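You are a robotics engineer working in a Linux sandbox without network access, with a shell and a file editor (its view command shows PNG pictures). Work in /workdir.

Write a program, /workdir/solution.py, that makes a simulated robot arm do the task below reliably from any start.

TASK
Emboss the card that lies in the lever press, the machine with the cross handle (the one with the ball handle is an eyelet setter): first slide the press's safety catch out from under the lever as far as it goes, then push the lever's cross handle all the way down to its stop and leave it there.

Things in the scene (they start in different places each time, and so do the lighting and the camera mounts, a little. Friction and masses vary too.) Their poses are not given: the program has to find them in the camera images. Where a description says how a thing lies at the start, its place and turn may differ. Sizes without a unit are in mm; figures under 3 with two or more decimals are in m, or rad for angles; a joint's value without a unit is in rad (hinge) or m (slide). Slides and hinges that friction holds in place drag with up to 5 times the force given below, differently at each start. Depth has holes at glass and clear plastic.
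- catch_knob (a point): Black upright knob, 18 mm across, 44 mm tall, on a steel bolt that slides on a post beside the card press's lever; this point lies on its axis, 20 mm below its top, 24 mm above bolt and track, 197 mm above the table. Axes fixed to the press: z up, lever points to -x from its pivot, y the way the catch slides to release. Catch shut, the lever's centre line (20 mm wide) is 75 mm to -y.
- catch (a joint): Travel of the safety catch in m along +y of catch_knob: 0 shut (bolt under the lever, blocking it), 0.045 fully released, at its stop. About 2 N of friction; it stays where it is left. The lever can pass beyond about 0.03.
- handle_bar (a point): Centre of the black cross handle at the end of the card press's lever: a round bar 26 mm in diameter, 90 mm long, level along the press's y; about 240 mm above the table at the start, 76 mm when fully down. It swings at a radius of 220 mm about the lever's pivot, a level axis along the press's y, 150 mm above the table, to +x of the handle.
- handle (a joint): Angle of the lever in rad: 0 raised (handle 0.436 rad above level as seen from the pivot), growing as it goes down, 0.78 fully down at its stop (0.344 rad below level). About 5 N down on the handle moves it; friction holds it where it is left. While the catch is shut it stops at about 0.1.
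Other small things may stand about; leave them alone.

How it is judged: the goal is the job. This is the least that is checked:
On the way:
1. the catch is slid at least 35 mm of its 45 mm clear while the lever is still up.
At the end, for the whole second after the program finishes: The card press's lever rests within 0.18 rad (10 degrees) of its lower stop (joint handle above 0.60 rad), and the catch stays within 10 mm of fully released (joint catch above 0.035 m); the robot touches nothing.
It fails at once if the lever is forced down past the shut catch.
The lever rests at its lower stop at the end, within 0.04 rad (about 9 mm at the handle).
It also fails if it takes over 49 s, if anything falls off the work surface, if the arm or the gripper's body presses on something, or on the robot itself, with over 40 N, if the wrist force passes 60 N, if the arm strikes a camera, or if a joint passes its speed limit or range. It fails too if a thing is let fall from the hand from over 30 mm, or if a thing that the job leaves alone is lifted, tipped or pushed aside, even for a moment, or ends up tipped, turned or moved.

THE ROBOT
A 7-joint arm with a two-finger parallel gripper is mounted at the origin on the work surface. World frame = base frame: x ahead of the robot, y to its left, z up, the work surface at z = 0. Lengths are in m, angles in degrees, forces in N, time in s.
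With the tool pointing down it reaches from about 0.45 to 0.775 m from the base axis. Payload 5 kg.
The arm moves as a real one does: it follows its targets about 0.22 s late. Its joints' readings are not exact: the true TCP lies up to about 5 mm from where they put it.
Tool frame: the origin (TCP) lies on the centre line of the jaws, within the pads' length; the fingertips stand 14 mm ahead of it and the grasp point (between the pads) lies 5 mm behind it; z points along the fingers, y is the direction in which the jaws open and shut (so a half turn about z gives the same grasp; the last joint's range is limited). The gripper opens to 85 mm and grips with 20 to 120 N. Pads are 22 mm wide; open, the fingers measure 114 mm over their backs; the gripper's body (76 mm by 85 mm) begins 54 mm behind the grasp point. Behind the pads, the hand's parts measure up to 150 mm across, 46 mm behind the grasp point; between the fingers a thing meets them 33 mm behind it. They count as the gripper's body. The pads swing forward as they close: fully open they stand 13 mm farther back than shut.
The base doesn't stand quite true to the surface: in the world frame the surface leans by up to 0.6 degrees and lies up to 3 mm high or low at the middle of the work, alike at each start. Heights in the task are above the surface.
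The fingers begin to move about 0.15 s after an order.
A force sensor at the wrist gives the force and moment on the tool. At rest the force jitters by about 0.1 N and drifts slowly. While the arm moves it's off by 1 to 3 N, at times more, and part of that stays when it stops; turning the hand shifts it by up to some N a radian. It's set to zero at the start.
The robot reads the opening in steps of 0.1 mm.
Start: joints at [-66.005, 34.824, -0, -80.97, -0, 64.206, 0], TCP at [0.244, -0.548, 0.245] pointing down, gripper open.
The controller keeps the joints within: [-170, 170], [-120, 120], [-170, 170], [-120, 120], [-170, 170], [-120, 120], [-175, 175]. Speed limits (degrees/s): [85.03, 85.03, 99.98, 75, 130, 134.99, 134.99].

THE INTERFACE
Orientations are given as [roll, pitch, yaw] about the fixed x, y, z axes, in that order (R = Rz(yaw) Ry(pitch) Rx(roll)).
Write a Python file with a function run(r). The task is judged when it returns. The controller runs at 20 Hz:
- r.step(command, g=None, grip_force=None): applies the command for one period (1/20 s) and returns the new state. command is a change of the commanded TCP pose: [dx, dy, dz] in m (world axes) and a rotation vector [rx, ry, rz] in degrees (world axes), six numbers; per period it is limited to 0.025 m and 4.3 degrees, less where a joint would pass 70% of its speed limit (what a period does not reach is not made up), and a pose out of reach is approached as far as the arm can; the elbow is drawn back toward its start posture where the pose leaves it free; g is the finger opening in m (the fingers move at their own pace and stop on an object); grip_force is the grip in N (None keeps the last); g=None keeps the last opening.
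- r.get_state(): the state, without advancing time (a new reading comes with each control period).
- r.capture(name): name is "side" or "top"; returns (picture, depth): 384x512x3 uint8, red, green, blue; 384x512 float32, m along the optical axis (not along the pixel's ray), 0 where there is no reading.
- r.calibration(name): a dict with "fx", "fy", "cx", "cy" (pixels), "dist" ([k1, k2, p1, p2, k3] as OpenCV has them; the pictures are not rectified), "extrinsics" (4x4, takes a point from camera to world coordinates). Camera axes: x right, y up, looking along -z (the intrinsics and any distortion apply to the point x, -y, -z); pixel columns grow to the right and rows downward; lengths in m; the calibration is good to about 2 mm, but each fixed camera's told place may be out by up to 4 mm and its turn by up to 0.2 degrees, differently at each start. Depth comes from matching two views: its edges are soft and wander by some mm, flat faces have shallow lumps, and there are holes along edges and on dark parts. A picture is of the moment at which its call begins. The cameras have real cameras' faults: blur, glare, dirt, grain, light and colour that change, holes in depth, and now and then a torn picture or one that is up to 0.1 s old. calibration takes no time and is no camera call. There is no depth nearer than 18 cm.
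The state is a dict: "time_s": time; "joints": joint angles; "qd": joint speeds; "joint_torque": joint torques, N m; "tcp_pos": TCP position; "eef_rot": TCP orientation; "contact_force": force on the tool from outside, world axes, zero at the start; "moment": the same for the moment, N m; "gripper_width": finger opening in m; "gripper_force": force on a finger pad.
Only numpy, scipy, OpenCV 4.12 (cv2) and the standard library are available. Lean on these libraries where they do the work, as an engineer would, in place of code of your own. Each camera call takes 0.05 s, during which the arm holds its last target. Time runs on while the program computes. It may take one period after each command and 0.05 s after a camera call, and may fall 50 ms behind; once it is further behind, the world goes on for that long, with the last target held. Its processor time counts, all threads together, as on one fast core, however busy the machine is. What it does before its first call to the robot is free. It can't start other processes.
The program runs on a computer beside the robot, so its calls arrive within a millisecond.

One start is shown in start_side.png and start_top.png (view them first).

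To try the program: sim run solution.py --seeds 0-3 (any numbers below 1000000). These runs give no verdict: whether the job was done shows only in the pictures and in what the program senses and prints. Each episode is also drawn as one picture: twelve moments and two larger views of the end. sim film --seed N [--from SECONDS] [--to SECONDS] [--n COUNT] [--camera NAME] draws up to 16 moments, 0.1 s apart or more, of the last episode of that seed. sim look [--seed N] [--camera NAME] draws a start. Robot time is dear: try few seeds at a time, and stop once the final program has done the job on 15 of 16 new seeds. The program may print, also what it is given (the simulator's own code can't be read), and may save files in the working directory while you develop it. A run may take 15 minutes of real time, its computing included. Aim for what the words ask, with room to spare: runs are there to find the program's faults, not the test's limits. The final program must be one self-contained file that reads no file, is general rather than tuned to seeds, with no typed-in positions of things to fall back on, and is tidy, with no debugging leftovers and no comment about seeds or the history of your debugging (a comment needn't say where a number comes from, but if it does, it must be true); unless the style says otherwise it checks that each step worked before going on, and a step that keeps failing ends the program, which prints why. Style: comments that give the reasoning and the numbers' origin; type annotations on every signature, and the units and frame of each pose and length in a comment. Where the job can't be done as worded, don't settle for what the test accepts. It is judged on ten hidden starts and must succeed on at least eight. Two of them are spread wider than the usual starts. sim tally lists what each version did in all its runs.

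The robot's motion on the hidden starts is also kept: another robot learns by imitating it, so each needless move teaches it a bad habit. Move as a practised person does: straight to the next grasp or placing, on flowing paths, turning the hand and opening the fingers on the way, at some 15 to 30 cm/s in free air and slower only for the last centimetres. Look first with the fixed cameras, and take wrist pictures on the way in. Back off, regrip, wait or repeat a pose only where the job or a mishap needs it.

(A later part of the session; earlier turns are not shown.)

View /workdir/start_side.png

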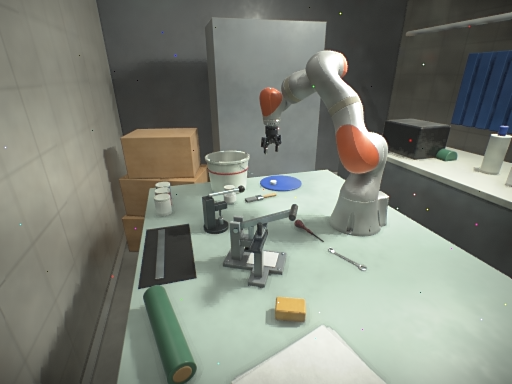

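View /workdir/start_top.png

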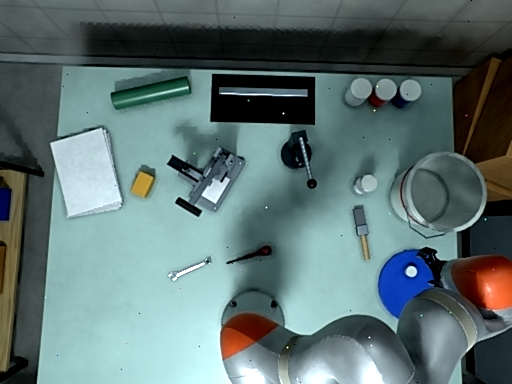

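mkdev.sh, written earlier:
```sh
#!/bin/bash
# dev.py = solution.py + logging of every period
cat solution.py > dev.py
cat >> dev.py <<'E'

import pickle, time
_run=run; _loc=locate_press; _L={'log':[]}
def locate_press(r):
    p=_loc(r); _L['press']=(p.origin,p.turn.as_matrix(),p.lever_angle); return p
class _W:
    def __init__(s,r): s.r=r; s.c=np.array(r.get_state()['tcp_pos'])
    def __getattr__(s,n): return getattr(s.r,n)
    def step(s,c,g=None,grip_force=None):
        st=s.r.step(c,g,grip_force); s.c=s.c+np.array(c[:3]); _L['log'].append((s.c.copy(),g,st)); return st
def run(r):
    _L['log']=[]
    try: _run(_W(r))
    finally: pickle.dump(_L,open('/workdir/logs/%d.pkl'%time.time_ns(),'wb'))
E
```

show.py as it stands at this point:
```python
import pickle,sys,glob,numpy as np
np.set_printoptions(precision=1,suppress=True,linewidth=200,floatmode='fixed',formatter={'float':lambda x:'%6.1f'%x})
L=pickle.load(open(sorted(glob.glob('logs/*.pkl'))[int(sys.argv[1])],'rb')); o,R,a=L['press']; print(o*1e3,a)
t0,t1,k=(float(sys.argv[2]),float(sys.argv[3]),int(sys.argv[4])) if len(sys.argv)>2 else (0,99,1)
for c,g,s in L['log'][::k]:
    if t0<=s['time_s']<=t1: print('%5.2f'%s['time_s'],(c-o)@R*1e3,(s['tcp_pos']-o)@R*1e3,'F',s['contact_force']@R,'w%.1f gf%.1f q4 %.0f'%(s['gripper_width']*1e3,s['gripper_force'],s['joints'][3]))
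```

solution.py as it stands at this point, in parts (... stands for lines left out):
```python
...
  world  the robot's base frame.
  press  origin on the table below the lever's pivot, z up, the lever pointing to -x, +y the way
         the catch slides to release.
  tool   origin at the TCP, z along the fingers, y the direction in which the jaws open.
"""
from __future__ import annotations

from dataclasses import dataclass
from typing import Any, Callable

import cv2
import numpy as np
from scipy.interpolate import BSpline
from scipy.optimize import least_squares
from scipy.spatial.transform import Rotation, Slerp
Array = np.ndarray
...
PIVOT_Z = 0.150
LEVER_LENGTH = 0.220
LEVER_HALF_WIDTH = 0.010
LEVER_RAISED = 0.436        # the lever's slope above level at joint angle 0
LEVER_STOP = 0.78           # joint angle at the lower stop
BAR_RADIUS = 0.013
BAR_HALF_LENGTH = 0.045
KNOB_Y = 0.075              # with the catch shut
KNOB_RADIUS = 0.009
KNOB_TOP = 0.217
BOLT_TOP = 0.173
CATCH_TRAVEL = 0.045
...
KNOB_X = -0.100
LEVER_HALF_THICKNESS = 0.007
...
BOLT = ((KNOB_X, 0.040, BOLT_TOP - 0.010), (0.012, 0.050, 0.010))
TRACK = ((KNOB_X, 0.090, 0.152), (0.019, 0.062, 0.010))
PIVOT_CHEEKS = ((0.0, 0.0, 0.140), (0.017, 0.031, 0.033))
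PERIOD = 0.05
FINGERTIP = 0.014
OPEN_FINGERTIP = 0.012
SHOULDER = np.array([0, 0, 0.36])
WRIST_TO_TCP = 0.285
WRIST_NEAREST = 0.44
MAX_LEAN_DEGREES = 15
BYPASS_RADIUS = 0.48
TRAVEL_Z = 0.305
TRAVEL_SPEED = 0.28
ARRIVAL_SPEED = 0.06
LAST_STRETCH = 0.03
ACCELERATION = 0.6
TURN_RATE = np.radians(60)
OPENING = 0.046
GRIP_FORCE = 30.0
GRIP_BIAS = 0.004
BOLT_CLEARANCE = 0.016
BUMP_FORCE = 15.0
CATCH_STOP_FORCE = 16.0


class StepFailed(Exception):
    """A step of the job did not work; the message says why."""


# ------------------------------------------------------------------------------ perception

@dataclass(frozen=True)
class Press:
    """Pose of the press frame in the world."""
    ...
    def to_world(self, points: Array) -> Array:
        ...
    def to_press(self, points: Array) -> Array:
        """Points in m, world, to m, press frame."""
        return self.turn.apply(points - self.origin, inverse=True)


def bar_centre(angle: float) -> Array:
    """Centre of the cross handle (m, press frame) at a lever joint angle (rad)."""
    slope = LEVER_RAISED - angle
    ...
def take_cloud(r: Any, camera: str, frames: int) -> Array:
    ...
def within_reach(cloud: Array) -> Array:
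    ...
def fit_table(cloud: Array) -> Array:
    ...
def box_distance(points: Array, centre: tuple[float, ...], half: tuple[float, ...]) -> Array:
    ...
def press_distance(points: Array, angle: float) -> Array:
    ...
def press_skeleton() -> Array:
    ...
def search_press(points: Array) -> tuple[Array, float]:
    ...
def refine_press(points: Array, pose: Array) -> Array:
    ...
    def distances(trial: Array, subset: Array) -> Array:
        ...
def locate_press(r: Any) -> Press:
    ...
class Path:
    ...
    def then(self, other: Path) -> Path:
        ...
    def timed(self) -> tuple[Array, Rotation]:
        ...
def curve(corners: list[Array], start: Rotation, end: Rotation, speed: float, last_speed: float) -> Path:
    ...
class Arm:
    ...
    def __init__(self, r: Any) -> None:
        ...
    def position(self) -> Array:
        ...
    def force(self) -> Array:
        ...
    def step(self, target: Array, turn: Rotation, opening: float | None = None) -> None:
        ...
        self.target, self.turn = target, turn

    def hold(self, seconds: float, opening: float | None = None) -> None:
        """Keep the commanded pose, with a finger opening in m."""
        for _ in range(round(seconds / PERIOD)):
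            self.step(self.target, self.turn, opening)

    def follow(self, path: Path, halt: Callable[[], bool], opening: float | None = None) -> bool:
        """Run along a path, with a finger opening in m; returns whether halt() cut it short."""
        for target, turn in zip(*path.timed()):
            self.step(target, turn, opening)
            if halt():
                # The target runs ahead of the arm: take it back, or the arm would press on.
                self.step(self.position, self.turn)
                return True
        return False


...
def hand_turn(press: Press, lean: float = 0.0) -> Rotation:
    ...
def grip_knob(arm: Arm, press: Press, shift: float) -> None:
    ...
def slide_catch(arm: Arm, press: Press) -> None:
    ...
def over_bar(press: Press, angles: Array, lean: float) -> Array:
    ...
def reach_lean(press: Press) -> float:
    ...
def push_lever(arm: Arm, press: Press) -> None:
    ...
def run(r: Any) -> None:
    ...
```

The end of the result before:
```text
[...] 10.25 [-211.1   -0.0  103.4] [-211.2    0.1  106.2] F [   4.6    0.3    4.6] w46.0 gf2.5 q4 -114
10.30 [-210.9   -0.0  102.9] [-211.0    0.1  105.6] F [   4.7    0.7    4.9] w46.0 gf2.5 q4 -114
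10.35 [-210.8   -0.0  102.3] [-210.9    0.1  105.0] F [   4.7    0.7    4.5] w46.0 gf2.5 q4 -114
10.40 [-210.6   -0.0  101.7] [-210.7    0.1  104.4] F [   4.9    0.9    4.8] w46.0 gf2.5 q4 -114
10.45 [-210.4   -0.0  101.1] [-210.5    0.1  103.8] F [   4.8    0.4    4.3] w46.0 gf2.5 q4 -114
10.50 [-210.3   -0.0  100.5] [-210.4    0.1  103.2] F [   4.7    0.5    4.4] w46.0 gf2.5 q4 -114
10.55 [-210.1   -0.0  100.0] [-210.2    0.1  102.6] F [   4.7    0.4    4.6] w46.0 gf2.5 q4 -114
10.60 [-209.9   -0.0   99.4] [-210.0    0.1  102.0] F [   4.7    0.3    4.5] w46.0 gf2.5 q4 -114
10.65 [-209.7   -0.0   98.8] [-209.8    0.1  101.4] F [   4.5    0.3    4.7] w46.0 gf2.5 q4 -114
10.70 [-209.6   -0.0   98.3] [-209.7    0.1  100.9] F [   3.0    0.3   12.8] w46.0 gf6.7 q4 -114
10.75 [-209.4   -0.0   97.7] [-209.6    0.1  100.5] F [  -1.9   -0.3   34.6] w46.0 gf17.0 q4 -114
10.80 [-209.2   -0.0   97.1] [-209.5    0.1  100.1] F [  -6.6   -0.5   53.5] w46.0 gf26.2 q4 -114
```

```bash
cd /workdir; cat > consts.txt <<'E'

# ---- The robot ----
PERIOD = 0.05               # s
FINGERTIP = 0.014           # m ahead of the TCP, fingers shut
OPEN_FINGERTIP = 0.012      # m, at OPENING: the pads stand a little farther back
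SHOULDER = np.array([0, 0, 0.36])   # m, world; this and the links are those of a KUKA iiwa 14
WRIST_TO_TCP = 0.285        # m, from those links and the start's joints and TCP
WRIST_NEAREST = 0.44        # m from the shoulder: the elbow at 115 of its 120 degrees
MAX_LEAN_DEGREES = 15       # more would bring the gripper's body close to the catch's track

# ---- Moving in free air ----
TRAVEL_Z = 0.305            # m, TCP above the table: fingertips 35 mm over the raised handle
BYPASS_RADIUS = 0.48        # m from the base axis, clear of the 0.45 m inner limit of reach
TRAVEL_SPEED = 0.28         # m/s
ARRIVAL_SPEED = 0.06        # m/s over the last stretch
LAST_STRETCH = 0.02         # m
ACCELERATION = 0.6          # m/s^2, along the path and around bends
TURN_RATE = np.radians(60)  # rad/s, under the controller's 86 degrees/s
BUMP_FORCE = 15.0           # N, well over the sensor's error in motion
LIFT_OFF = 0.04             # m

# ---- Working the press ----
OPENING = 0.046             # m: 13 mm or more to spare each side of the knob, and of the lever
WIDE_OPENING = 0.066        # m, after a miss; the fingers' backs still clear the lever
GRIP_FORCE = 30.0           # N, three times the catch's worst drag
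GRIP_BIAS = 0.004           # m along +y, so that closing draws the catch open and not against its seat
BOLT_CLEARANCE = 0.016      # m under the fingertips, which leaves 28 mm of the knob between the pads
TOUCH_SPEED = 0.04          # m/s onto the handle
TOUCH_FORCE = 0.4           # N on a pad; it reads 0 in free air and about 2 on the lightest lever
TOUCH_BAND = 0.011          # m either side of where the handle was seen: cameras' plus arm's error
TAPER = 3.5                 # m/s per m left; slow enough for the arm, 0.22 s late, to keep up
STOP_RISE = 5.0             # N over the sliding drag, five times the force's jitter in motion
STOP_ZONE = 0.020           # m before the expected stop in which a rise counts
OVERTRAVEL = 0.015          # m past the expected stop at which to give up
RECOIL = 0.001              # m
YIELD = 0.0003              # m/s per N sideways; settles in 0.3 s on the hand's 10 N/mm (measured)
ATTEMPTS = 3


@dataclass(frozen=True)
class Stroke:
    """How a part is driven to its stop."""
    name: str
    speed: float            # m/s on the way
    creep: float            # m/s into the stop
    doubt: float            # m by which the stop may come early; crept all the way
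    tolerance: float        # m short of the expected stop at which a rise is taken for it
    jam_force: float        # N, more than the part's worst drag


# The force goes on rising for about two periods after a stop is met. Measured, the catch's stop
# gives 10 N/mm and the lever's 40 N/mm, so these creeps add some 12 N and 20 N to the drag, which is
# at worst 10 N and 25 N: safely under the wrist's 60 N.
CATCH = Stroke("catch", speed=0.07, creep=0.012, doubt=0.004, tolerance=0.012, jam_force=25.0)
LEVER = Stroke("lever", speed=0.15, creep=0.0045, doubt=0.004, tolerance=0.006, jam_force=38.0)
E
python - <<'E'
m=open('motion.txt').read()
a=m.index('    def follow(')
m=m[:a]+'''    def follow(self, path: Path, halt: Callable[[], bool] | None = None,
               opening: float | None = None) -> bool:
        """Run along a path, with a finger opening in m; returns whether halt() cut it short."""
        for target, turn in zip(*path.timed()):
            self.step(target, turn, opening)
            if halt is not None and halt():
                return True
        return False

    def bumped(self) -> bool:
        """Whether the hand presses on something."""
        return bool(np.linalg.norm(self.force) > BUMP_FORCE)

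    def lift_off(self, height: float, opening: float | None = None) -> None:
        """Draw the hand back along its fingers by height (m), with a finger opening in m."""
        start = self.position       # not the target, which may run ahead into what was met
        end = start - self.turn.apply([0, 0, height])
        self.follow(curve([start, end], self.turn, self.turn, TRAVEL_SPEED, TRAVEL_SPEED), opening=opening)


def push_to_stop(arm: Arm, stroke: Stroke, track: Callable[[float], Array], at: float, stop: float,
                 speed: float) -> float:
    """Drive a part until its stop is felt; returns by how much (m) that came early.

    track maps the part's travel (m) to a TCP position (m, world). Only its changes are used, so the
    hand carries on from wherever it is. at: the travel (m) that the present target stands for,
    stop: that at which the stop is expected, speed: the present one (m/s).
    """
    loads: list[float] = []
    top_speed, snags = stroke.speed, 0
    while at < stop + OVERTRAVEL:
        speed = min(speed + ACCELERATION * PERIOD, top_speed,
                    stroke.creep + TAPER * max(stop - stroke.doubt - at, 0))
        advance = track(at + speed * PERIOD) - track(at)
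        ahead = advance / np.linalg.norm(advance)
        # Give way to side loads: with the pads' friction a mm of mismatch would add 10 N. Only
        # level, because upright the arm is too stiff for this loop.
        side_load = (arm.force - (arm.force @ ahead) * ahead) * (1, 1, 0)
        arm.step(arm.target + advance + YIELD * PERIOD * side_load, arm.turn)
        at += speed * PERIOD

        lead = float((arm.target - arm.position) @ ahead)
        short = stop - (at - lead)
        load = float(-arm.force @ ahead)
        # The drag differs at each start, so it is taken from the last second. The upper quartile
        # passes over the moments before the part began to move.
        rising = short < STOP_ZONE and len(loads) > 5 and load > np.percentile(loads[-20:], 75) + STOP_RISE
        loads.append(load)
        if rising or load > stroke.jam_force:
            # The target runs ahead of the arm: take it back, or the arm would press on.
            arm.step(arm.target - (lead + RECOIL) * ahead, arm.turn)
            at -= lead + RECOIL
            if short < stroke.tolerance:
                return short
            snags += 1
            if snags == ATTEMPTS:
                raise StepFailed(f"the {stroke.name} sticks {short * 1000:.0f} mm before its stop")
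            top_speed = stroke.creep
            arm.hold(0.2)
    raise StepFailed(f"the {stroke.name}'s stop was not felt where it should be")


# ------------------------------------------------------------------------------ the job

def hand_turn(press: Press, lean: float = 0.0) -> Rotation:
    """Tool to world, fingers down, jaws along the press's y, wrist leaning to its +x by lean (rad)."""
    # Of the two equal grasps, the one facing away from the base keeps the last joint mid-range.
    facing_away = press.turn.apply([1, 0, 0]) @ press.origin > 0
    down = Rotation.from_euler("xz", [np.pi, 0 if facing_away else np.pi])
    return press.turn * Rotation.from_euler("y", lean) * down


def grip_knob(arm: Arm, press: Press, opening: float) -> None:
    """Come down over the catch's knob with a finger opening in m, and close on it."""
    grip = np.array([KNOB_X, KNOB_Y + GRIP_BIAS, BOLT_TOP + BOLT_CLEARANCE + FINGERTIP])    # m, press
    goal = press.to_world(grip)
    above = press.to_world(np.append(grip[:2], TRAVEL_Z))
    risen = np.append(arm.target[:2], above[2])
    middle = (risen + above) / 2
    middle[:2] *= max(1.0, BYPASS_RADIUS / np.hypot(*middle[:2]))
    # The corners on either side of `above` keep the bend tight: the lever lies 65 mm from the knob.
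    corners = [arm.target, risen + 0.15 * (middle - risen), middle, above + 0.15 * (middle - above),
               above, (above + goal) / 2, goal]
    if arm.follow(curve(corners, arm.turn, hand_turn(press), TRAVEL_SPEED, ARRIVAL_SPEED), arm.bumped, opening):
        raise StepFailed("the hand met something on its way to the knob")
    # The fingers start about as late as the arm arrives, so there is no need to wait for it.
    for _ in range(round(1.5 / PERIOD)):
        arm.hold(PERIOD, 0.0)
        if arm.state["gripper_force"] > 0.8 * GRIP_FORCE:
            break
    width = arm.state["gripper_width"]
    if abs(width - 2 * KNOB_RADIUS) > 0.004:
        raise StepFailed(f"the fingers closed to {width * 1000:.1f} mm, not on the knob")


def release_catch(arm: Arm, seen: Press) -> Press:
    """Slide the catch to its stop and let go; returns the press's pose as corrected by touch."""
    # The jaws centre the knob along y, so a miss is most likely along x: try half a pad to either side.
    for attempt, shift in enumerate((0.0, 0.011, -0.011), start=1):
        press = seen.shifted(shift, 0.0)
        try:
            grip_knob(arm, press, OPENING if attempt == 1 else WIDE_OPENING)
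            break
        except StepFailed as miss:
            if attempt == ATTEMPTS:
                raise
            print(f"Trying again: {miss}.")
            arm.step(arm.position, arm.turn, WIDE_OPENING)
            arm.lift_off(LIFT_OFF)
    outward = press.turn.apply([0, 1, 0])
    early = push_to_stop(arm, CATCH, lambda travel: travel * outward, GRIP_BIAS, CATCH_TRAVEL, 0.0)
    print(f"Catch at its stop, felt {-early * 1000:+.1f} mm from where it was expected.")
    arm.hold(0.1, OPENING)      # by the time the arm rises the pads have let go
    return press.shifted(0.0, -early)


def on_handle(press: Press, angle: float, lean: float) -> Array:
    """The TCP (m, world) with the fingertips on the cross handle; lever angle and hand's lean in rad."""
    # The bar turns with the lever and rolls 10 mm across the fingertips. Moving with it spares
    # the rubbing; the bar is under their middle at half stroke.
    rolled = BAR_RADIUS * (LEVER_STOP / 2 - angle)
    offset = Rotation.from_euler("y", lean).apply([rolled, 0, BAR_RADIUS + OPEN_FINGERTIP])
    return press.to_world(bar_centre(angle) + offset)


def reach_lean(press: Press) -> float:
    """The least lean of the hand (rad) that keeps the elbow in range when the handle is near the base."""
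    for lean in np.radians(np.arange(0, MAX_LEAN_DEGREES + 1)):
        tcps = np.array([on_handle(press, angle, lean) for angle in np.linspace(0, LEVER_STOP, 7)])
        wrists = tcps - hand_turn(press, lean).apply([0, 0, WRIST_TO_TCP])
        if np.linalg.norm(wrists - SHOULDER, axis=1).min() >= WRIST_NEAREST:
            break
    return float(lean)


def touch_handle(arm: Arm, press: Press, lean: float) -> None:
    """Hop from the knob over to the cross handle, and on along its arc until the fingertips touch it."""
    turn = hand_turn(press, lean)
    angles = press.lever_angle + np.linspace(-TOUCH_BAND, 2 * TOUCH_BAND, 60) / LEVER_LENGTH
    arc = np.array([on_handle(press, angle, lean) for angle in angles])
    landing = Path(arc, Rotation.concatenate([turn] * len(arc)), np.full(len(arc), TOUCH_SPEED))
    # Straight up off the knob first, and into the arc along its tangent.
    risen = press.to_world(np.append(press.to_press(arm.target)[:2], TRAVEL_Z))
    lead_in = arc[0] + 0.03 * (arc[0] - arc[1]) / np.linalg.norm(arc[0] - arc[1])
    hop = curve([arm.target, (arm.target + risen) / 2, risen, lead_in, arc[0]], arm.turn, turn,
                TRAVEL_SPEED, TRAVEL_SPEED)
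    handle = on_handle(press, press.lever_angle, lean)

    def near() -> bool:
        return bool(np.linalg.norm(arm.position - handle) < 2 * TOUCH_BAND)

    def met() -> bool:
        if near():
            return arm.state["gripper_force"] > TOUCH_FORCE or arm.bumped()
        return arm.state["gripper_width"] > OPENING - 0.002 and arm.bumped()    # once off the knob

    if not arm.follow(hop.then(landing), met):
        raise StepFailed("the fingers did not find the cross handle")
    if not near():
        raise StepFailed("the hand met something on its way to the cross handle")


def push_lever(arm: Arm, press: Press) -> None:
    """Push the cross handle down to its stop."""
    lean = reach_lean(press)
    touch_handle(arm, press, lean)
    # Counting the travel from the touch takes the cameras' and the arm's error in height out of it.
    # The target leads the arm, and the touch shows half a period late on average.
    at = (press.lever_angle * LEVER_LENGTH + float(np.linalg.norm(arm.target - arm.position))
          + TOUCH_SPEED * PERIOD / 2)
    early = push_to_stop(arm, LEVER, lambda travel: on_handle(press, travel / LEVER_LENGTH, lean),
                         at, LEVER_STOP * LEVER_LENGTH, TOUCH_SPEED)
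    print(f"Lever at its stop, felt {-early * 1000:+.1f} mm from where it was expected.")


def look(r: Any) -> Press:
    """Locate the press, with fresh pictures if need be."""
    for _ in range(ATTEMPTS - 1):
        try:
            return locate_press(r)
        except StepFailed as miss:
            print(f"Looking again: {miss}.")
    return locate_press(r)


def run(r: Any) -> None:
    """Release the catch, push the lever down and take the hand away."""
    try:
        press = look(r)
    except StepFailed as failure:
        print(f"Stopped: {failure}.")
        return
    arm = Arm(r)
    try:
        push_lever(arm, release_catch(arm, press))
    except StepFailed as failure:
        print(f"Stopped: {failure}.")
        arm.step(arm.position, arm.turn, OPENING)
    arm.lift_off(LIFT_OFF)
    arm.hold(0.2)       # the arm follows 0.22 s late
'''
s=open('percep.py').read()
s=s.replace("\n\nclass StepFailed",open('consts.txt').read()+"\n\nclass StepFailed")+m
s=s.replace("import dataclass","import dataclass, replace").replace('''inverse=True)
''','''inverse=True)

    def shifted(self, x: float, y: float) -> Press:
        """The same press, moved by x and y (m) along its own axes."""
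        return replace(self, origin=self.to_world(np.array([x, y, 0.0])))
''')
open('solution.py','w').write(s)
E
./mkdev.sh; sim run dev.py --seeds 10; python show.py -1 4 99 1
```

```text
seed 10: ran (12.55 s)
  peaks (forces smoothed over 0.04 s; joint_speed as a share of its limit): {'wrist_N': 27.52, 'joint_speed': 0.39}
  printed:
    Catch at its stop, felt -2.6 mm from where it was expected.
    Lever at its stop, felt -1.0 mm from where it was expected.
seed 10 drawn, picture: /workdir/pics/film_20_10.png
1 run
[ 623.9  118.2    2.0] 0.05144046551069213
 4.00 [-100.0   79.0  213.6] [-100.0   78.6  230.7] F [   0.4   -0.0   -1.0] w46.0 gf0.0 q4 -91
 4.05 [-100.0   79.0  210.6] [-100.0   78.7  226.1] F [   0.3   -0.1   -1.0] w46.0 gf0.0 q4 -91
 4.10 [-100.0   79.0  207.6] [-100.0   78.9  222.0] F [   0.4    0.3   -0.8] w46.0 gf0.0 q4 -92
 4.15 [-100.0   79.0  204.9] [ -99.9   78.9  218.3] F [   0.1   -0.2   -0.1] w46.0 gf0.0 q4 -92
 4.20 [-100.0   79.0  203.7] [ -99.9   79.0  214.9] F [  -0.0   -0.2   -0.1] w46.0 gf0.0 q4 -92
 4.25 [-100.0   79.0  203.0] [-100.0   79.0  211.8] F [  -0.1   -0.1   -0.3] w46.0 gf0.0 q4 -92
 4.30 [-100.0   79.0  203.0] [-100.0   79.0  209.1] F [  -0.2    0.0   -0.1] w46.0 gf0.0 q4 -92
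 4.35 [-100.0   79.0  203.0] [-100.0   79.0  207.1] F [  -0.1   -0.2   -0.7] w46.0 gf0.0 q4 -92
 4.40 [-100.0   79.0  203.0] [-100.0   79.0  205.7] F [   0.1   -0.6   -0.4] w46.0 gf0.0 q4 -92
 4.45 [-100.0   79.0  203.0] [-100.0   79.0  204.7] F [  -0.1   -0.9   -0.5] w40.1 gf0.0 q4 -93
 4.50 [-100.0   79.0  203.0] [-100.0   79.0  204.1] F [  -0.2   -0.6   -0.3] w32.7 gf0.0 q4 -93
 4.55 [-100.0   79.0  203.0] [-100.0   78.8  203.7] F [  -0.7   -9.9    8.7] w25.3 gf4.2 q4 -93
 4.60 [-100.0   79.0  203.0] [ -99.9   78.5  203.6] F [  -0.4  -10.0    8.7] w17.8 gf4.5 q4 -93
 4.65 [-100.0   79.0  203.0] [ -99.8   78.5  203.6] F [  -1.9   -8.6   13.9] w17.1 gf35.4 q4 -93
 4.70 [-100.0   80.5  203.0] [ -99.8   78.5  203.5] F [  -2.4   -8.3   15.1] w17.1 gf35.6 q4 -93
 4.75 [-100.1   83.5  203.0] [ -99.8   78.6  203.5] F [  -2.3   -9.4   15.7] w17.1 gf35.7 q4 -93
 4.80 [-100.1   87.0  203.0] [ -99.8   79.0  203.5] F [  -2.5   -9.7   16.3] w17.1 gf35.7 q4 -93
 4.85 [-100.1   90.5  203.0] [ -99.8   80.1  203.5] F [  -1.8   -9.8   16.5] w17.1 gf35.7 q4 -92
 4.90 [-100.2   94.0  203.0] [ -99.8   81.9  203.5] F [  -1.9   -9.4   16.1] w17.1 gf35.8 q4 -92
 4.95 [-100.2   97.5  203.0] [ -99.8   84.3  203.5] F [  -0.4   -9.2   15.5] w17.1 gf35.7 q4 -92
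 5.00 [-100.2  101.0  203.0] [ -99.7   87.1  203.5] F [   0.2   -9.5   15.3] w17.1 gf35.6 q4 -92
 5.05 [-100.2  104.2  203.0] [ -99.7   90.1  203.5] F [   1.5   -9.8   14.5] w17.1 gf35.6 q4 -92
 5.10 [-100.2  106.9  203.0] [ -99.6   93.3  203.5] F [   2.3   -9.5   13.6] w17.1 gf35.5 q4 -92
 5.15 [-100.1  109.1  203.0] [ -99.5   96.5  203.5] F [   2.9   -9.6   13.4] w17.1 gf35.5 q4 -92
 5.20 [-100.1  110.9  203.0] [ -99.5   99.6  203.5] F [   4.0   -8.9   12.7] w17.1 gf35.4 q4 -92
 5.25 [-100.0  112.4  203.0] [ -99.4  102.5  203.5] F [   5.1   -9.1   12.6] w17.1 gf35.3 q4 -91
 5.30 [-100.0  113.6  203.0] [ -99.4  105.0  203.5] F [   6.0   -9.5   12.3] w17.1 gf35.3 q4 -91
 5.35 [ -99.9  114.6  203.0] [ -99.3  107.2  203.5] F [   6.3   -9.1   11.7] w17.1 gf35.3 q4 -91
 5.40 [ -99.8  115.5  203.0] [ -99.3  109.1  203.5] F [   6.7   -9.1   11.7] w17.1 gf35.3 q4 -91
 5.45 [ -99.7  116.2  203.0] [ -99.2  110.7  203.5] F [   6.5   -9.1   11.5] w17.1 gf35.3 q4 -91
 5.50 [ -99.6  116.8  203.0] [ -99.1  112.1  203.5] F [   6.2   -8.9   11.7] w17.1 gf35.3 q4 -91
 5.55 [ -99.5  117.4  203.0] [ -99.1  113.3  203.5] F [   5.2   -9.0   11.8] w17.1 gf35.3 q4 -91
 5.60 [ -99.4  118.0  203.0] [ -99.0  114.2  203.5] F [   4.9   -8.9   12.4] w17.1 gf35.3 q4 -91
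 5.65 [ -99.3  118.6  203.0] [ -99.0  115.1  203.5] F [   4.2   -9.1   12.5] w17.1 gf35.3 q4 -91
 5.70 [ -99.3  119.2  203.0] [ -98.9  115.8  203.5] F [   3.7   -9.0   12.6] w17.1 gf35.3 q4 -90
 5.75 [ -99.2  119.8  203.0] [ -98.9  116.5  203.5] F [   3.3   -9.2   12.8] w17.1 gf35.3 q4 -90
 5.80 [ -99.1  120.4  203.0] [ -98.9  117.2  203.5] F [   3.0  -11.8   12.1] w17.1 gf35.3 q4 -90
 5.85 [ -99.1  121.0  203.0] [ -98.8  117.4  203.4] F [   2.9  -19.3   12.3] w17.1 gf35.5 q4 -90
 5.90 [ -99.1  116.4  203.0] [ -98.8  117.6  203.3] F [   2.6  -24.7   12.7] w17.1 gf35.6 q4 -90
 5.95 [ -99.1  116.4  203.0] [ -98.8  117.6  203.3] F [   2.1  -24.2   14.0] w17.1 gf35.6 q4 -90
 6.00 [ -99.1  116.4  203.0] [ -98.7  117.4  203.4] F [   1.2  -15.5   14.7] w17.1 gf35.6 q4 -90
 6.05 [ -99.1  116.4  203.9] [ -98.7  117.2  203.4] F [   0.9   -9.1   14.3] w17.1 gf35.5 q4 -90
 6.10 [ -99.1  116.4  206.0] [ -98.9  117.3  203.3] F [  -0.4   -0.5   -0.4] w23.0 gf0.0 q4 -90
 6.15 [ -99.1  116.4  209.8] [ -99.1  117.1  203.4] F [  -0.1   -0.7   -0.6] w30.4 gf0.0 q4 -90
 6.20 [ -99.1  116.4  215.0] [ -99.2  116.9  204.2] F [  -0.4   -0.7   -1.0] w37.8 gf0.0 q4 -90
 6.25 [ -99.1  116.4  221.8] [ -99.2  116.7  205.8] F [   0.1   -0.4   -1.1] w44.9 gf0.0 q4 -90
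 6.30 [ -99.3  116.2  230.0] [ -99.2  116.6  208.6] F [  -0.2   -0.7   -1.5] w46.0 gf0.0 q4 -90
 6.35 [ -99.5  115.8  239.8] [ -99.2  116.5  212.5] F [   0.2   -0.3   -1.6] w46.0 gf0.0 q4 -90
 6.40 [-100.2  114.8  250.7] [ -99.2  116.4  217.8] F [  -0.1   -0.3   -1.3] w46.0 gf0.0 q4 -90
 6.45 [-101.4  113.0  260.4] [ -99.3  116.2  224.4] F [  -0.0   -0.4   -0.6] w46.0 gf0.0 q4 -89
 6.50 [-103.1  110.5  268.3] [ -99.4  115.7  232.3] F [  -0.1   -0.2   -0.6] w46.0 gf0.0 q4 -89
 6.55 [-105.3  107.2  274.6] [ -99.9  114.9  240.8] F [  -0.3    0.0   -0.4] w46.0 gf0.0 q4 -88
 6.60 [-108.1  103.0  279.8] [-100.7  113.6  249.4] F [   0.0    0.1    0.7] w46.0 gf0.0 q4 -88
 6.65 [-111.7   97.7  284.2] [-101.9  111.7  257.4] F [   0.3    0.1   -0.1] w46.0 gf0.0 q4 -88
 6.70 [-116.2   90.8  287.9] [-103.7  109.0  264.6] F [   1.1   -0.3    0.9] w46.0 gf0.0 q4 -87
 6.75 [-121.9   82.4  290.7] [-106.0  105.5  270.9] F [   0.4    0.9    0.5] w46.0 gf0.0 q4 -87
 6.80 [-128.5   72.6  292.7] [-109.1  101.0  276.4] F [   1.2    0.5    0.4] w46.0 gf0.0 q4 -88
 6.85 [-136.1   61.5  293.8] [-112.9   95.2  281.1] F [   0.3    0.8    1.2] w46.0 gf0.0 q4 -88
 6.90 [-144.1   50.0  294.0] [-117.5   88.2  285.0] F [   0.2    0.6    0.9] w46.0 gf0.0 q4 -89
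 6.95 [-152.3   38.7  293.2] [-123.0   79.9  288.0] F [   0.6    0.5    0.9] w46.0 gf0.0 q4 -90
 7.00 [-160.4   27.9  291.4] [-129.2   70.5  290.1] F [   0.6    0.7    0.4] w46.0 gf0.0 q4 -91
 7.05 [-167.8   18.7  288.8] [-136.1   60.4  291.3] F [   1.2    0.3    0.8] w46.0 gf0.0 q4 -92
 7.10 [-174.4   11.1  285.6] [-143.3   50.1  291.6] F [  -0.1   -0.5    0.1] w46.0 gf0.0 q4 -93
 7.15 [-180.2    5.2  281.8] [-150.6   40.0  291.0] F [   0.7   -1.1   -0.5] w46.0 gf0.0 q4 -95
 7.20 [-185.0    1.1  277.6] [-157.8   30.7  289.5] F [  -0.1   -1.6   -0.1] w46.0 gf0.0 q4 -96
 7.25 [-188.7   -1.4  273.5] [-164.7   22.4  287.3] F [  -0.1   -2.4    0.1] w46.0 gf0.0 q4 -98
 7.30 [-191.3   -2.4  269.8] [-170.9   15.3  284.4] F [  -0.7   -2.3    0.1] w46.0 gf0.0 q4 -99
 7.35 [-192.8   -2.6  267.2] [-176.5    9.8  281.1] F [  -0.9   -1.7    0.6] w46.0 gf0.0 q4 -100
 7.40 [-193.8   -2.6  265.3] [-181.2    5.6  277.7] F [  -0.8   -1.0    0.2] w46.0 gf0.0 q4 -102
 7.45 [-194.7   -2.6  263.6] [-185.0    2.7  274.4] F [  -0.7   -0.5   -0.6] w46.0 gf0.0 q4 -102
 7.50 [-195.6   -2.6  261.8] [-188.0    0.8  271.5] F [  -0.7   -0.9    0.1] w46.0 gf0.0 q4 -103
 7.55 [-196.4   -2.6  260.0] [-190.2   -0.4  268.9] F [  -0.8   -1.0   -0.1] w46.0 gf0.0 q4 -104
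 7.60 [-197.3   -2.6  258.2] [-192.0   -1.2  266.6] F [  -0.4   -0.6   -0.0] w46.0 gf0.0 q4 -104
 7.65 [-198.2   -2.6  256.4] [-193.5   -1.7  264.4] F [  -0.1   -0.6   -0.1] w46.0 gf0.0 q4 -105
 7.70 [-199.0   -2.6  254.6] [-194.7   -2.0  262.4] F [   0.1   -0.9    0.1] w46.0 gf0.0 q4 -105
 7.75 [-199.8   -2.6  252.7] [-195.9   -2.2  260.5] F [   0.3   -1.0    0.2] w46.0 gf0.0 q4 -105
 7.80 [-200.6   -2.6  250.9] [-196.9   -2.4  258.6] F [   0.1   -0.3   -0.1] w46.0 gf0.0 q4 -106
 7.85 [-201.4   -2.6  249.1] [-197.8   -2.4  256.7] F [  -0.0   -0.5    0.0] w46.0 gf0.0 q4 -106
 7.90 [-202.2   -2.6  247.2] [-198.6   -2.5  254.9] F [   0.5   -0.1    3.3] w46.0 gf1.9 q4 -106
 7.95 [-203.6   -2.6  243.9] [-199.5   -2.5  253.1] F [   0.2    0.5    3.7] w46.0 gf1.7 q4 -106
 8.00 [-205.4   -2.6  239.2] [-200.3   -2.5  251.2] F [   0.3    0.5    3.7] w46.0 gf1.7 q4 -107
 8.05 [-207.7   -2.6  233.0] [-201.3   -2.5  248.9] F [   0.3    1.2    4.4] w46.0 gf1.9 q4 -107
 8.10 [-210.0   -2.6  225.8] [-202.5   -2.4  245.9] F [  -0.3    2.3    5.0] w46.0 gf2.0 q4 -107
 8.15 [-212.1   -2.5  218.5] [-204.0   -2.4  242.0] F [  -0.9    3.4    5.5] w46.0 gf2.2 q4 -108
 8.20 [-214.0   -2.5  211.1] [-205.7   -2.4  237.1] F [  -2.3    3.4    5.8] w46.0 gf2.3 q4 -108
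 8.25 [-215.6   -2.4  203.8] [-207.7   -2.3  231.4] F [  -3.3    3.3    5.9] w46.0 gf2.4 q4 -109
 8.30 [-217.0   -2.4  196.3] [-209.6   -2.3  225.1] F [  -2.9    3.4    5.9] w46.0 gf2.3 q4 -110
 8.35 [-218.2   -2.3  188.9] [-211.4   -2.3  218.4] F [  -3.3    3.3    5.4] w46.0 gf2.3 q4 -110
 8.40 [-219.1   -2.3  181.4] [-213.1   -2.2  211.5] F [  -2.8    3.4    4.8] w46.0 gf2.2 q4 -111
 8.45 [-219.7   -2.2  174.0] [-214.6   -2.2  204.4] F [  -2.0    3.1    3.9] w46.0 gf2.1 q4 -111
 8.50 [-220.0   -2.2  166.5] [-215.9   -2.1  197.2] F [  -1.1    2.5    3.9] w46.0 gf2.0 q4 -112
 8.55 [-220.1   -2.1  159.0] [-217.0   -2.1  189.9] F [  -0.8    2.8    3.8] w46.0 gf2.0 q4 -113
 8.60 [-219.9   -2.1  151.6] [-217.8   -2.0  182.5] F [  -0.6    2.6    4.8] w46.0 gf1.9 q4 -113
 8.65 [-219.5   -2.1  144.2] [-218.4   -2.0  175.1] F [  -0.1    2.3    4.7] w46.0 gf1.9 q4 -113
 8.70 [-218.8   -2.0  136.8] [-218.7   -2.0  167.7] F [   0.4    2.0    4.0] w46.0 gf2.0 q4 -114
 8.75 [-218.0   -2.0  130.7] [-218.8   -2.0  160.3] F [   0.9    1.2    3.3] w46.0 gf2.0 q4 -114
 8.80 [-217.2   -2.0  125.7] [-218.6   -1.9  153.0] F [   1.5    0.3    2.8] w46.0 gf2.0 q4 -114
 8.85 [-216.5   -2.0  121.6] [-218.2   -1.9  146.1] F [   2.4    0.8    3.2] w46.0 gf2.1 q4 -114
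 8.90 [-215.8   -2.0  118.2] [-217.7   -1.9  139.7] F [   3.6    0.2    3.4] w46.0 gf2.3 q4 -114
 8.95 [-215.1   -1.9  115.5] [-217.0   -1.9  133.9] F [   4.9   -0.4    3.4] w46.0 gf2.4 q4 -114
 9.00 [-214.5   -2.0  113.2] [-216.4   -1.9  128.9] F [   5.3   -0.3    3.8] w46.0 gf2.4 q4 -114
 9.05 [-214.0   -2.0  111.3] [-215.8   -1.9  124.6] F [   5.6   -0.9    3.9] w46.0 gf2.5 q4 -114
 9.10 [-213.6   -2.0  109.8] [-215.2   -1.9  121.0] F [   5.4   -1.5    4.1] w46.0 gf2.6 q4 -114
 9.15 [-213.1   -2.0  108.5] [-214.6   -1.9  117.9] F [   5.4   -0.9    4.4] w46.0 gf2.5 q4 -114
 9.20 [-212.8   -2.0  107.4] [-214.0   -1.9  115.3] F [   5.7   -1.3    4.0] w46.0 gf2.6 q4 -114
 9.25 [-212.5   -2.0  106.6] [-213.5   -2.0  113.1] F [   5.8   -1.6    4.5] w46.0 gf2.6 q4 -114
 9.30 [-212.2   -2.1  105.9] [-213.1   -2.0  111.3] F [   5.5   -1.6    4.2] w46.0 gf2.5 q4 -114
 9.35 [-211.9   -2.1  105.3] [-212.7   -2.0  109.8] F [   5.2   -1.5    3.8] w46.0 gf2.5 q4 -114
 9.40 [-211.7   -2.1  104.8] [-212.4   -2.0  108.6] F [   4.7   -1.4    4.3] w46.0 gf2.4 q4 -114
 9.45 [-211.5   -2.1  104.4] [-212.1   -2.0  107.5] F [   4.2   -1.0    4.0] w46.0 gf2.3 q4 -114
 9.50 [-211.4   -2.1  104.1] [-211.8   -2.0  106.7] F [   3.8   -1.1    4.1] w46.0 gf2.3 q4 -114
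 9.55 [-211.2   -2.1  103.8] [-211.6   -2.0  106.0] F [   3.0   -0.4    3.8] w46.0 gf2.2 q4 -114
 9.60 [-211.1   -2.2  103.6] [-211.4   -2.1  105.4] F [   2.8   -0.3    3.8] w46.0 gf2.1 q4 -114
 9.65 [-211.0   -2.2  103.4] [-211.3   -2.1  104.9] F [   2.3    0.2    3.5] w46.0 gf2.0 q4 -114
 9.70 [-210.9   -2.2  103.2] [-211.1   -2.1  104.5] F [   1.8    0.2    3.6] w46.0 gf2.0 q4 -114
 9.75 [-210.8   -2.2  102.9] [-211.0   -2.1  104.2] F [   1.5    0.2    3.7] w46.0 gf1.9 q4 -114
 9.80 [-210.7   -2.2  102.7] [-210.9   -2.1  103.9] F [   1.0    0.1    3.6] w46.0 gf1.8 q4 -114
 9.85 [-210.6   -2.1  102.5] [-210.8   -2.1  103.6] F [   0.6    0.5    3.6] w46.0 gf1.8 q4 -114
 9.90 [-210.5   -2.1  102.3] [-210.8   -2.1  103.3] F [   0.5    0.5    3.5] w46.0 gf1.8 q4 -114
 9.95 [-210.4   -2.1  102.1] [-210.7   -2.1  103.1] F [   0.2    0.5    3.6] w46.0 gf1.7 q4 -114
10.00 [-210.4   -2.1  101.9] [-210.6   -2.1  102.9] F [  -0.1    0.5    3.4] w46.0 gf1.7 q4 -114
10.05 [-210.3   -2.1  101.7] [-210.5   -2.1  102.6] F [  -0.3    0.3    3.4] w46.0 gf1.7 q4 -114
10.10 [-210.2   -2.1  101.5] [-210.5   -2.1  102.4] F [  -0.4    0.4    3.3] w46.0 gf1.6 q4 -114
10.15 [-210.1   -2.1  101.2] [-210.4   -2.1  102.2] F [  -0.3    0.1    3.4] w46.0 gf1.6 q4 -114
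10.20 [-210.1   -2.1  101.0] [-210.3   -2.1  102.0] F [  -0.5    0.2    3.1] w46.0 gf1.6 q4 -114
10.25 [-210.0   -2.1  100.8] [-210.3   -2.1  101.8] F [  -0.5   -0.2    3.3] w46.0 gf1.6 q4 -114
10.30 [-209.9   -2.1  100.6] [-210.2   -2.1  101.6] F [  -0.5    0.0    3.5] w46.0 gf1.6 q4 -114
10.35 [-209.9   -2.1  100.4] [-210.1   -2.1  101.3] F [  -0.6   -0.0    3.2] w46.0 gf1.6 q4 -114
10.40 [-209.8   -2.1  100.2] [-210.1   -2.1  101.1] F [  -0.4    0.2    3.5] w46.0 gf1.7 q4 -114
10.45 [-209.7   -2.1  100.0] [-210.0   -2.1  101.0] F [  -2.2   -0.2   10.7] w46.0 gf5.4 q4 -114
10.50 [-210.3   -2.1  101.9] [-210.0   -2.1  100.8] F [  -3.9   -0.2   17.1] w46.0 gf8.5 q4 -114
10.55 [-209.9   -2.1  101.6] [-210.0   -2.1  100.8] F [  -4.2   -0.2   18.3] w46.0 gf9.2 q4 -114
10.60 [-209.8   -2.1  103.8] [-210.0   -2.1  101.0] F [  -3.0   -0.2    9.6] w46.0 gf4.7 q4 -114
10.65 [-209.5   -2.1  107.6] [-210.0   -2.1  101.3] F [  -0.5   -0.3    0.0] w46.0 gf0.2 q4 -114
10.70 [-209.1   -2.1  112.8] [-209.9   -2.1  102.0] F [  -0.4   -0.2   -0.9] w46.0 gf0.0 q4 -114
10.75 [-208.7   -2.1  119.5] [-209.9   -2.1  103.7] F [  -0.4   -0.9   -0.1] w46.0 gf0.0 q4 -114
10.80 [-208.2   -2.1  126.7] [-209.7   -2.1  106.4] F [  -0.2   -0.6   -0.3] w46.0 gf0.0 q4 -114
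10.85 [-207.8   -2.1  132.5] [-209.4   -2.1  110.3] F [  -0.5   -0.5   -1.0] w46.0 gf0.0 q4 -114
10.90 [-207.5   -2.1  136.7] [-209.0   -2.1  115.1] F [  -0.4   -0.2   -0.5] w46.0 gf0.0 q4 -113
10.95 [-207.3   -2.1  139.4] [-208.5   -2.1  120.3] F [   0.7    0.1   -0.5] w46.0 gf0.0 q4 -113
11.00 [-207.2   -2.1  140.6] [-208.1   -2.0  125.4] F [   0.1    0.6   -0.1] w46.0 gf0.0 q4 -113
11.05 [-207.2   -2.1  140.7] [-207.7   -2.1  129.8] F [  -0.3   -0.4    0.4] w46.0 gf0.0 q4 -113
11.10 [-207.2   -2.1  140.7] [-207.5   -2.1  133.3] F [  -0.0   -0.2    1.2] w46.0 gf0.0 q4 -113
11.15 [-207.2   -2.1  140.7] [-207.3   -2.1  135.9] F [   0.3   -0.6    0.8] w46.0 gf0.0 q4 -113
11.20 [-207.2   -2.1  140.7] [-207.3   -2.1  137.6] F [   0.1   -0.3    0.3] w46.0 gf0.0 q4 -113
11.25 [-207.2   -2.1  140.7] [-207.2   -2.1  138.7] F [  -0.1   -0.4    0.0] w46.0 gf0.0 q4 -113
```

View /workdir/pics/film_20_10.png

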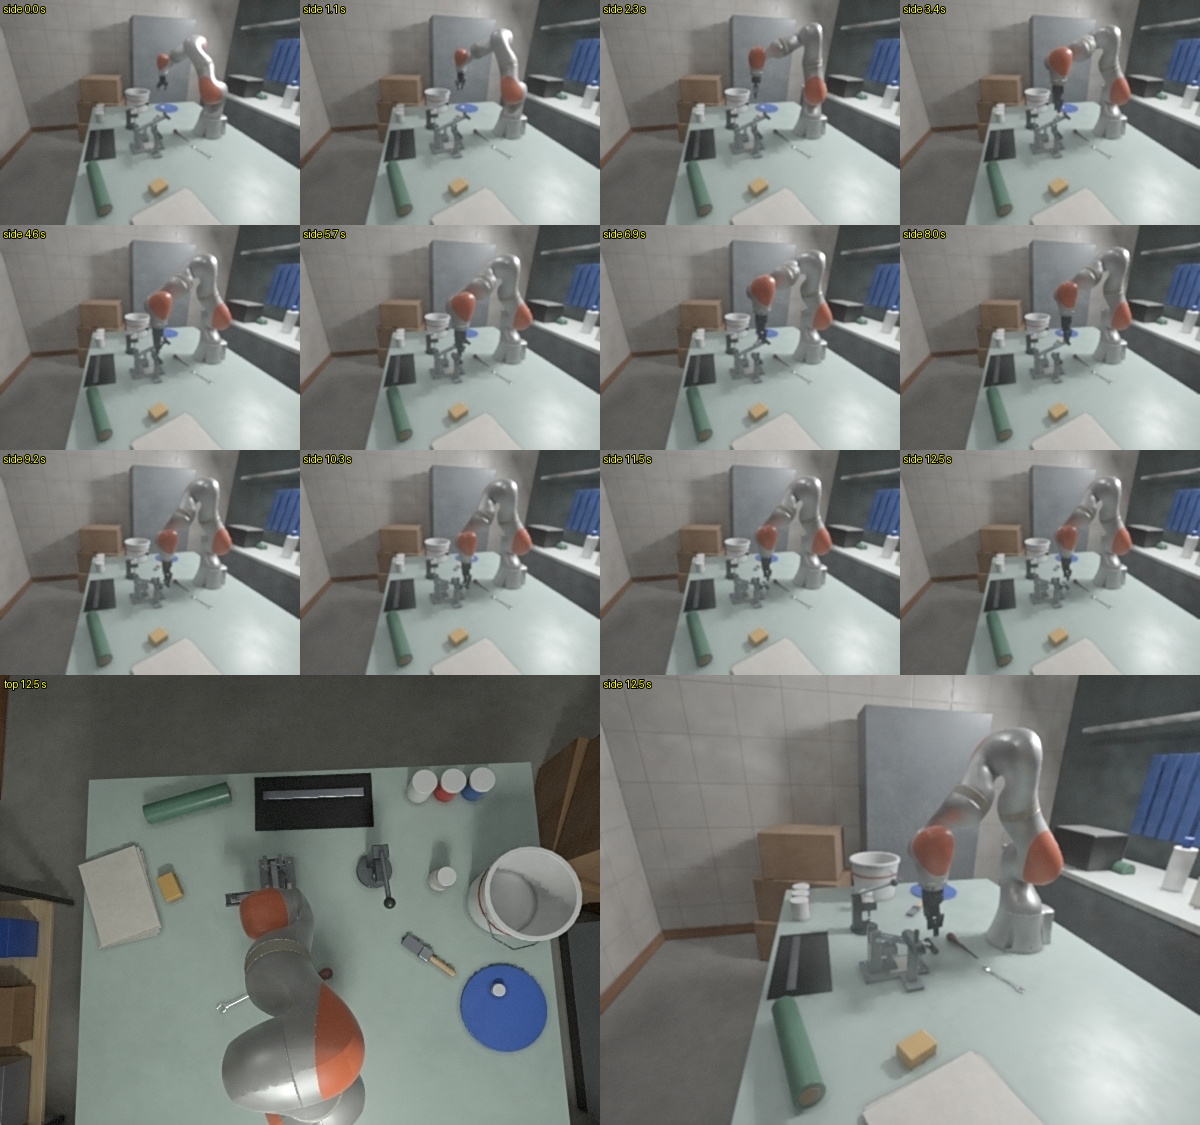

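```bash
cd /workdir; python - <<'E'
s=open('solution.py').read()
s=s.replace('''        # Give way to side loads: with the pads' friction a mm of mismatch would add 10 N. Only
        # level, because upright the arm is too stiff for this loop.
        side_load = (arm.force - (arm.force @ ahead) * ahead) * (1, 1, 0)
''','''        # Give way to side loads: with the pads' friction a mm of mismatch would add 10 N or more.
        side_load = arm.force - (arm.force @ ahead) * ahead
''')
s=s.replace('''YIELD = 0.0003              # m/s per N sideways; settles in 0.3 s on the hand's 10 N/mm (measured)
''','''# m/s per N along world x, y, z: settles in 0.3 s on the measured 10 N/mm level and 40 N/mm upright.
YIELD = np.array([3e-4, 3e-4, 0.75e-4])
''')
open('solution.py','w').write(s)
s=open('mkdev.sh').read()
s=s.replace("_L['press']=","_L['P']=[p]; _L['press']=").replace("    try: _run(_W(r))\n    finally: pickle","""    try:
        s0=np.array(r.get_state()['tcp_pos']); _run(_W(r)); p=_L.pop('P')[0]
        a=Arm(r); t=a.target; up=np.append(t[:2],.33); b=np.arctan2(t[1],t[0]); b2=b+(0.9 if b<-.15 else -0.9)
        a.follow(curve([t,up,up,np.array([.5*np.cos((b+b2)/2),.5*np.sin((b+b2)/2),.34]),np.array([.5*np.cos(b2),.5*np.sin(b2),.34])],a.turn,a.turn,.3,.3)); a.hold(.3)
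        c=within_reach(take_cloud(r,'top',3)); pl=fit_table(c); c[:,2]-=c[:,:2]@pl[:2]+pl[2]-p.origin[2]; q=p.to_press(c)
        k=q[(abs(q[:,0]+.1)<.025)&(q[:,1]>.04)&(q[:,1]<.16)&(q[:,2]>.19)&(q[:,2]<.23)]
        h=q[(abs(q[:,0]+.207)<.02)&(abs(q[:,1])<.045)&(q[:,2]>.06)]
        print('CHECK knob y %.1f (120) bar top %.1f (89)'%(k[:,1].mean()*1e3,np.percentile(h[:,2],85)*1e3))
    finally: _L.pop('P',0); pickle""")
open('mkdev.sh','w').write(s)
E
./mkdev.sh; cat > summ.py <<'E'
import pickle,sys,glob,numpy as np
for f in sorted(glob.glob('logs/*.pkl'))[-int(sys.argv[1]):]:
    L=pickle.load(open(f,'rb')); o,R,a=L['press']; g=L['log']
    P=np.array([(s['tcp_pos']-o)@R for _,_,s in g])*1e3; F=np.array([s['contact_force']@R for *_,s in g]); n=np.linalg.norm(F,axis=1)
    w=np.array([s['gripper_width'] for *_,s in g]); Q=np.array([s['joints'] for *_,s in g]); C=np.array([(c-o)@R for c,_,_ in g])*1e3
    c=w<.04; lv=(P[:,0]<-185)&(P[:,2]<275)&(abs(P[:,1])<15); mid=lv&(P[:,2]<220)&(P[:,2]>115)
    print('T %.1f ang %.3f | catch drag %.1f pk %.1f |Fx| %.1f Fz %.1f | lever drag %.1f midpk %.1f pk %.1f zmin %.1f | free %.1f q4 %.0f'%(g[-1][2]['time_s'],a,np.median(-F[c,1]),n[c].max(),abs(F[c,0]).max(),abs(F[c,2]).max(),np.median(F[mid,2]),n[mid].max(),n[lv].max(),P[:,2].min(),n[~c&~lv].max(),Q[:,3].min()),(C[-1]-P[-1]).round(1))
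E
sim run dev.py --seeds 0-5 | grep -v drawn; python summ.py 6
```

```text
seed 0: ran (16.3 s)
  peaks (forces smoothed over 0.04 s; joint_speed as a share of its limit): {'wrist_N': 19.43, 'joint_speed': 0.57}
  printed:
    Catch at its stop, felt -1.8 mm from where it was expected.
    Lever at its stop, felt -0.5 mm from where it was expected.
    CHECK knob y 120.1 (120) bar top 89.9 (89)
seed 1: ran (13.9 s)
  peaks (forces smoothed over 0.04 s; joint_speed as a share of its limit): {'wrist_N': 32.3, 'joint_speed': 0.34}
  printed:
    Catch at its stop, felt -6.2 mm from where it was expected.
    Lever at its stop, felt -3.5 mm from where it was expected.
    CHECK knob y 118.2 (120) bar top 89.9 (89)
seed 2: ran (16.75 s)
  peaks (forces smoothed over 0.04 s; joint_speed as a share of its limit): {'wrist_N': 23.74, 'joint_speed': 0.66}
  printed:
    Catch at its stop, felt -3.0 mm from where it was expected.
    Lever at its stop, felt +4.2 mm from where it was expected.
    CHECK knob y 117.9 (120) bar top 88.7 (89)
seed 3: ran (14.95 s)
  peaks (forces smoothed over 0.04 s; joint_speed as a share of its limit): {'wrist_N': 19.61, 'joint_speed': 0.34}
  printed:
    Catch at its stop, felt +0.3 mm from where it was expected.
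    Lever at its stop, felt -0.8 mm from where it was expected.
    CHECK knob y 119.9 (120) bar top 89.1 (89)
seed 4: ran (15.95 s)
  peaks (forces smoothed over 0.04 s; joint_speed as a share of its limit): {'wrist_N': 18.71, 'joint_speed': 0.56}
  printed:
    Catch at its stop, felt -3.6 mm from where it was expected.
    Lever at its stop, felt -1.7 mm from where it was expected.
    CHECK knob y 117.7 (120) bar top 87.5 (89)
seed 5: ran (14.7 s, 0.05 s of it while the program computed)
  peaks (forces smoothed over 0.04 s; joint_speed as a share of its limit): {'wrist_N': 17.8, 'joint_speed': 0.35}
  printed:
    Catch at its stop, felt -2.8 mm from where it was expected.
    Lever at its stop, felt -1.5 mm from where it was expected.
    CHECK knob y 116.1 (120) bar top 87.5 (89)
6 run
T 10.4 ang 0.060 | catch drag 6.4 pk 18.3 |Fx| 6.2 Fz 13.2 | lever drag 4.3 midpk 8.9 pk 20.2 zmin 96.9 | free 2.0 q4 -107 [-0.1  0.1  2. ]
T 9.3 ang 0.002 | catch drag 4.4 pk 32.3 |Fx| 3.0 Fz 15.5 | lever drag 3.5 midpk 7.1 pk 15.4 zmin 108.1 | free 3.3 q4 -102 [-0.   0.1  1.9]
T 11.8 ang -0.002 | catch drag 3.0 pk 14.5 |Fx| 3.4 Fz 9.7 | lever drag 4.0 midpk 6.6 pk 20.5 zmin 101.5 | free 2.9 q4 -112 [-0.1 -0.1  2. ]
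T 12.2 ang 0.028 | catch drag 7.1 pk 21.3 |Fx| 2.4 Fz 11.2 | lever drag 3.2 midpk 7.9 pk 23.7 zmin 102.3 | free 2.3 q4 -98 [-4.3 -6.2  2. ]
T 10.2 ang 0.012 | catch drag 3.1 pk 18.5 |Fx| 3.6 Fz 11.3 | lever drag 4.6 midpk 8.9 pk 17.8 zmin 100.8 | free 2.5 q4 -113 [-0.1  0.   2. ]
T 11.4 ang 0.050 | catch drag 2.5 pk 19.5 |Fx| 5.5 Fz 8.2 | lever drag 4.9 midpk 8.7 pk 17.2 zmin 103.2 | free 2.8 q4 -108 [-0.1 -0.   2. ]
```

```bash
cd /workdir; cat > tz.py <<'E'
import pickle,sys,glob,numpy as np, solution as S
for f in sorted(glob.glob('logs/*.pkl'))[-int(sys.argv[1]):]:
    L=pickle.load(open(f,'rb')); o,R,a=L['press']; g=L['log']
    P=np.array([(s['tcp_pos']-o)@R for _,_,s in g])*1e3; F=np.array([s['contact_force']@R for *_,s in g]); gf=np.array([s['gripper_force'] for *_,s in g])
    i=np.where((P[:,0]<-185)&(P[:,2]<280)&(abs(P[:,1])<15)&(gf>.4))[0][0]
    zt=P[i,2]+.9; zs=P[:,2].min()+.2; zb=S.bar_centre(.78)[2]*1e3
    true=.436-np.arcsin((zb+zt-zs-150)/220)
    print((o*1e3).round(1),'est %.3f true %.3f'%(a,true),'stop z err %.1f'%(zs-zb-25),'touch z err %.1f'%(zt-25-S.bar_centre(a)[2]*1e3),gf[i-2:i+4].round(1),F[i-2:i+4,2].round(1))
E
python tz.py 7
```

```text
[623.9 118.2   2. ] est 0.051 true 0.061 stop z err 0.2 touch z err -1.7 [0.  0.  1.9 1.7 1.7 1.9] [-0.1  0.   3.3  3.7  3.7  4.4]
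[ 616.1 -277.5    8. ] est 0.060 true 0.066 stop z err -3.7 touch z err -4.9 [0.  0.  2.4 2.3 2.4 2.5] [-0.6 -0.2  4.5  4.3  4.2  5.3]
[ 606.9 -234.3   -3.2] est 0.002 true 0.021 stop z err 7.5 touch z err 3.6 [0.  0.  1.4 1.7 1.6 1.6] [-0.4  0.3  2.   2.4  2.8  2.9]
[6.007e+02 2.237e+02 3.000e-01] est -0.002 true 0.002 stop z err 0.9 touch z err -0.1 [0.  0.  0.9 1.6 1.7 1.9] [-0.1  0.1  1.3  3.7  4.3  4.6]
[672.5  32.8   1. ] est 0.028 true 0.036 stop z err 1.7 touch z err 0.2 [0.  0.  1.9 1.8 1.7 1.9] [-0.  -0.1  3.7  3.4  3.9  4.5]
[ 613.  -266.     4.1] est 0.012 true 0.021 stop z err 0.2 touch z err -1.7 [0.  0.  2.1 2.2 2.2 2.4] [-0.1 -0.6  4.   4.   4.6  5.2]
[642.3 250.3  -1.3] est 0.050 true 0.061 stop z err 2.6 touch z err 0.5 [0.  0.  0.8 2.  2.1 2.2] [-0.4  0.1  0.9  4.7  4.8  4.9]
```

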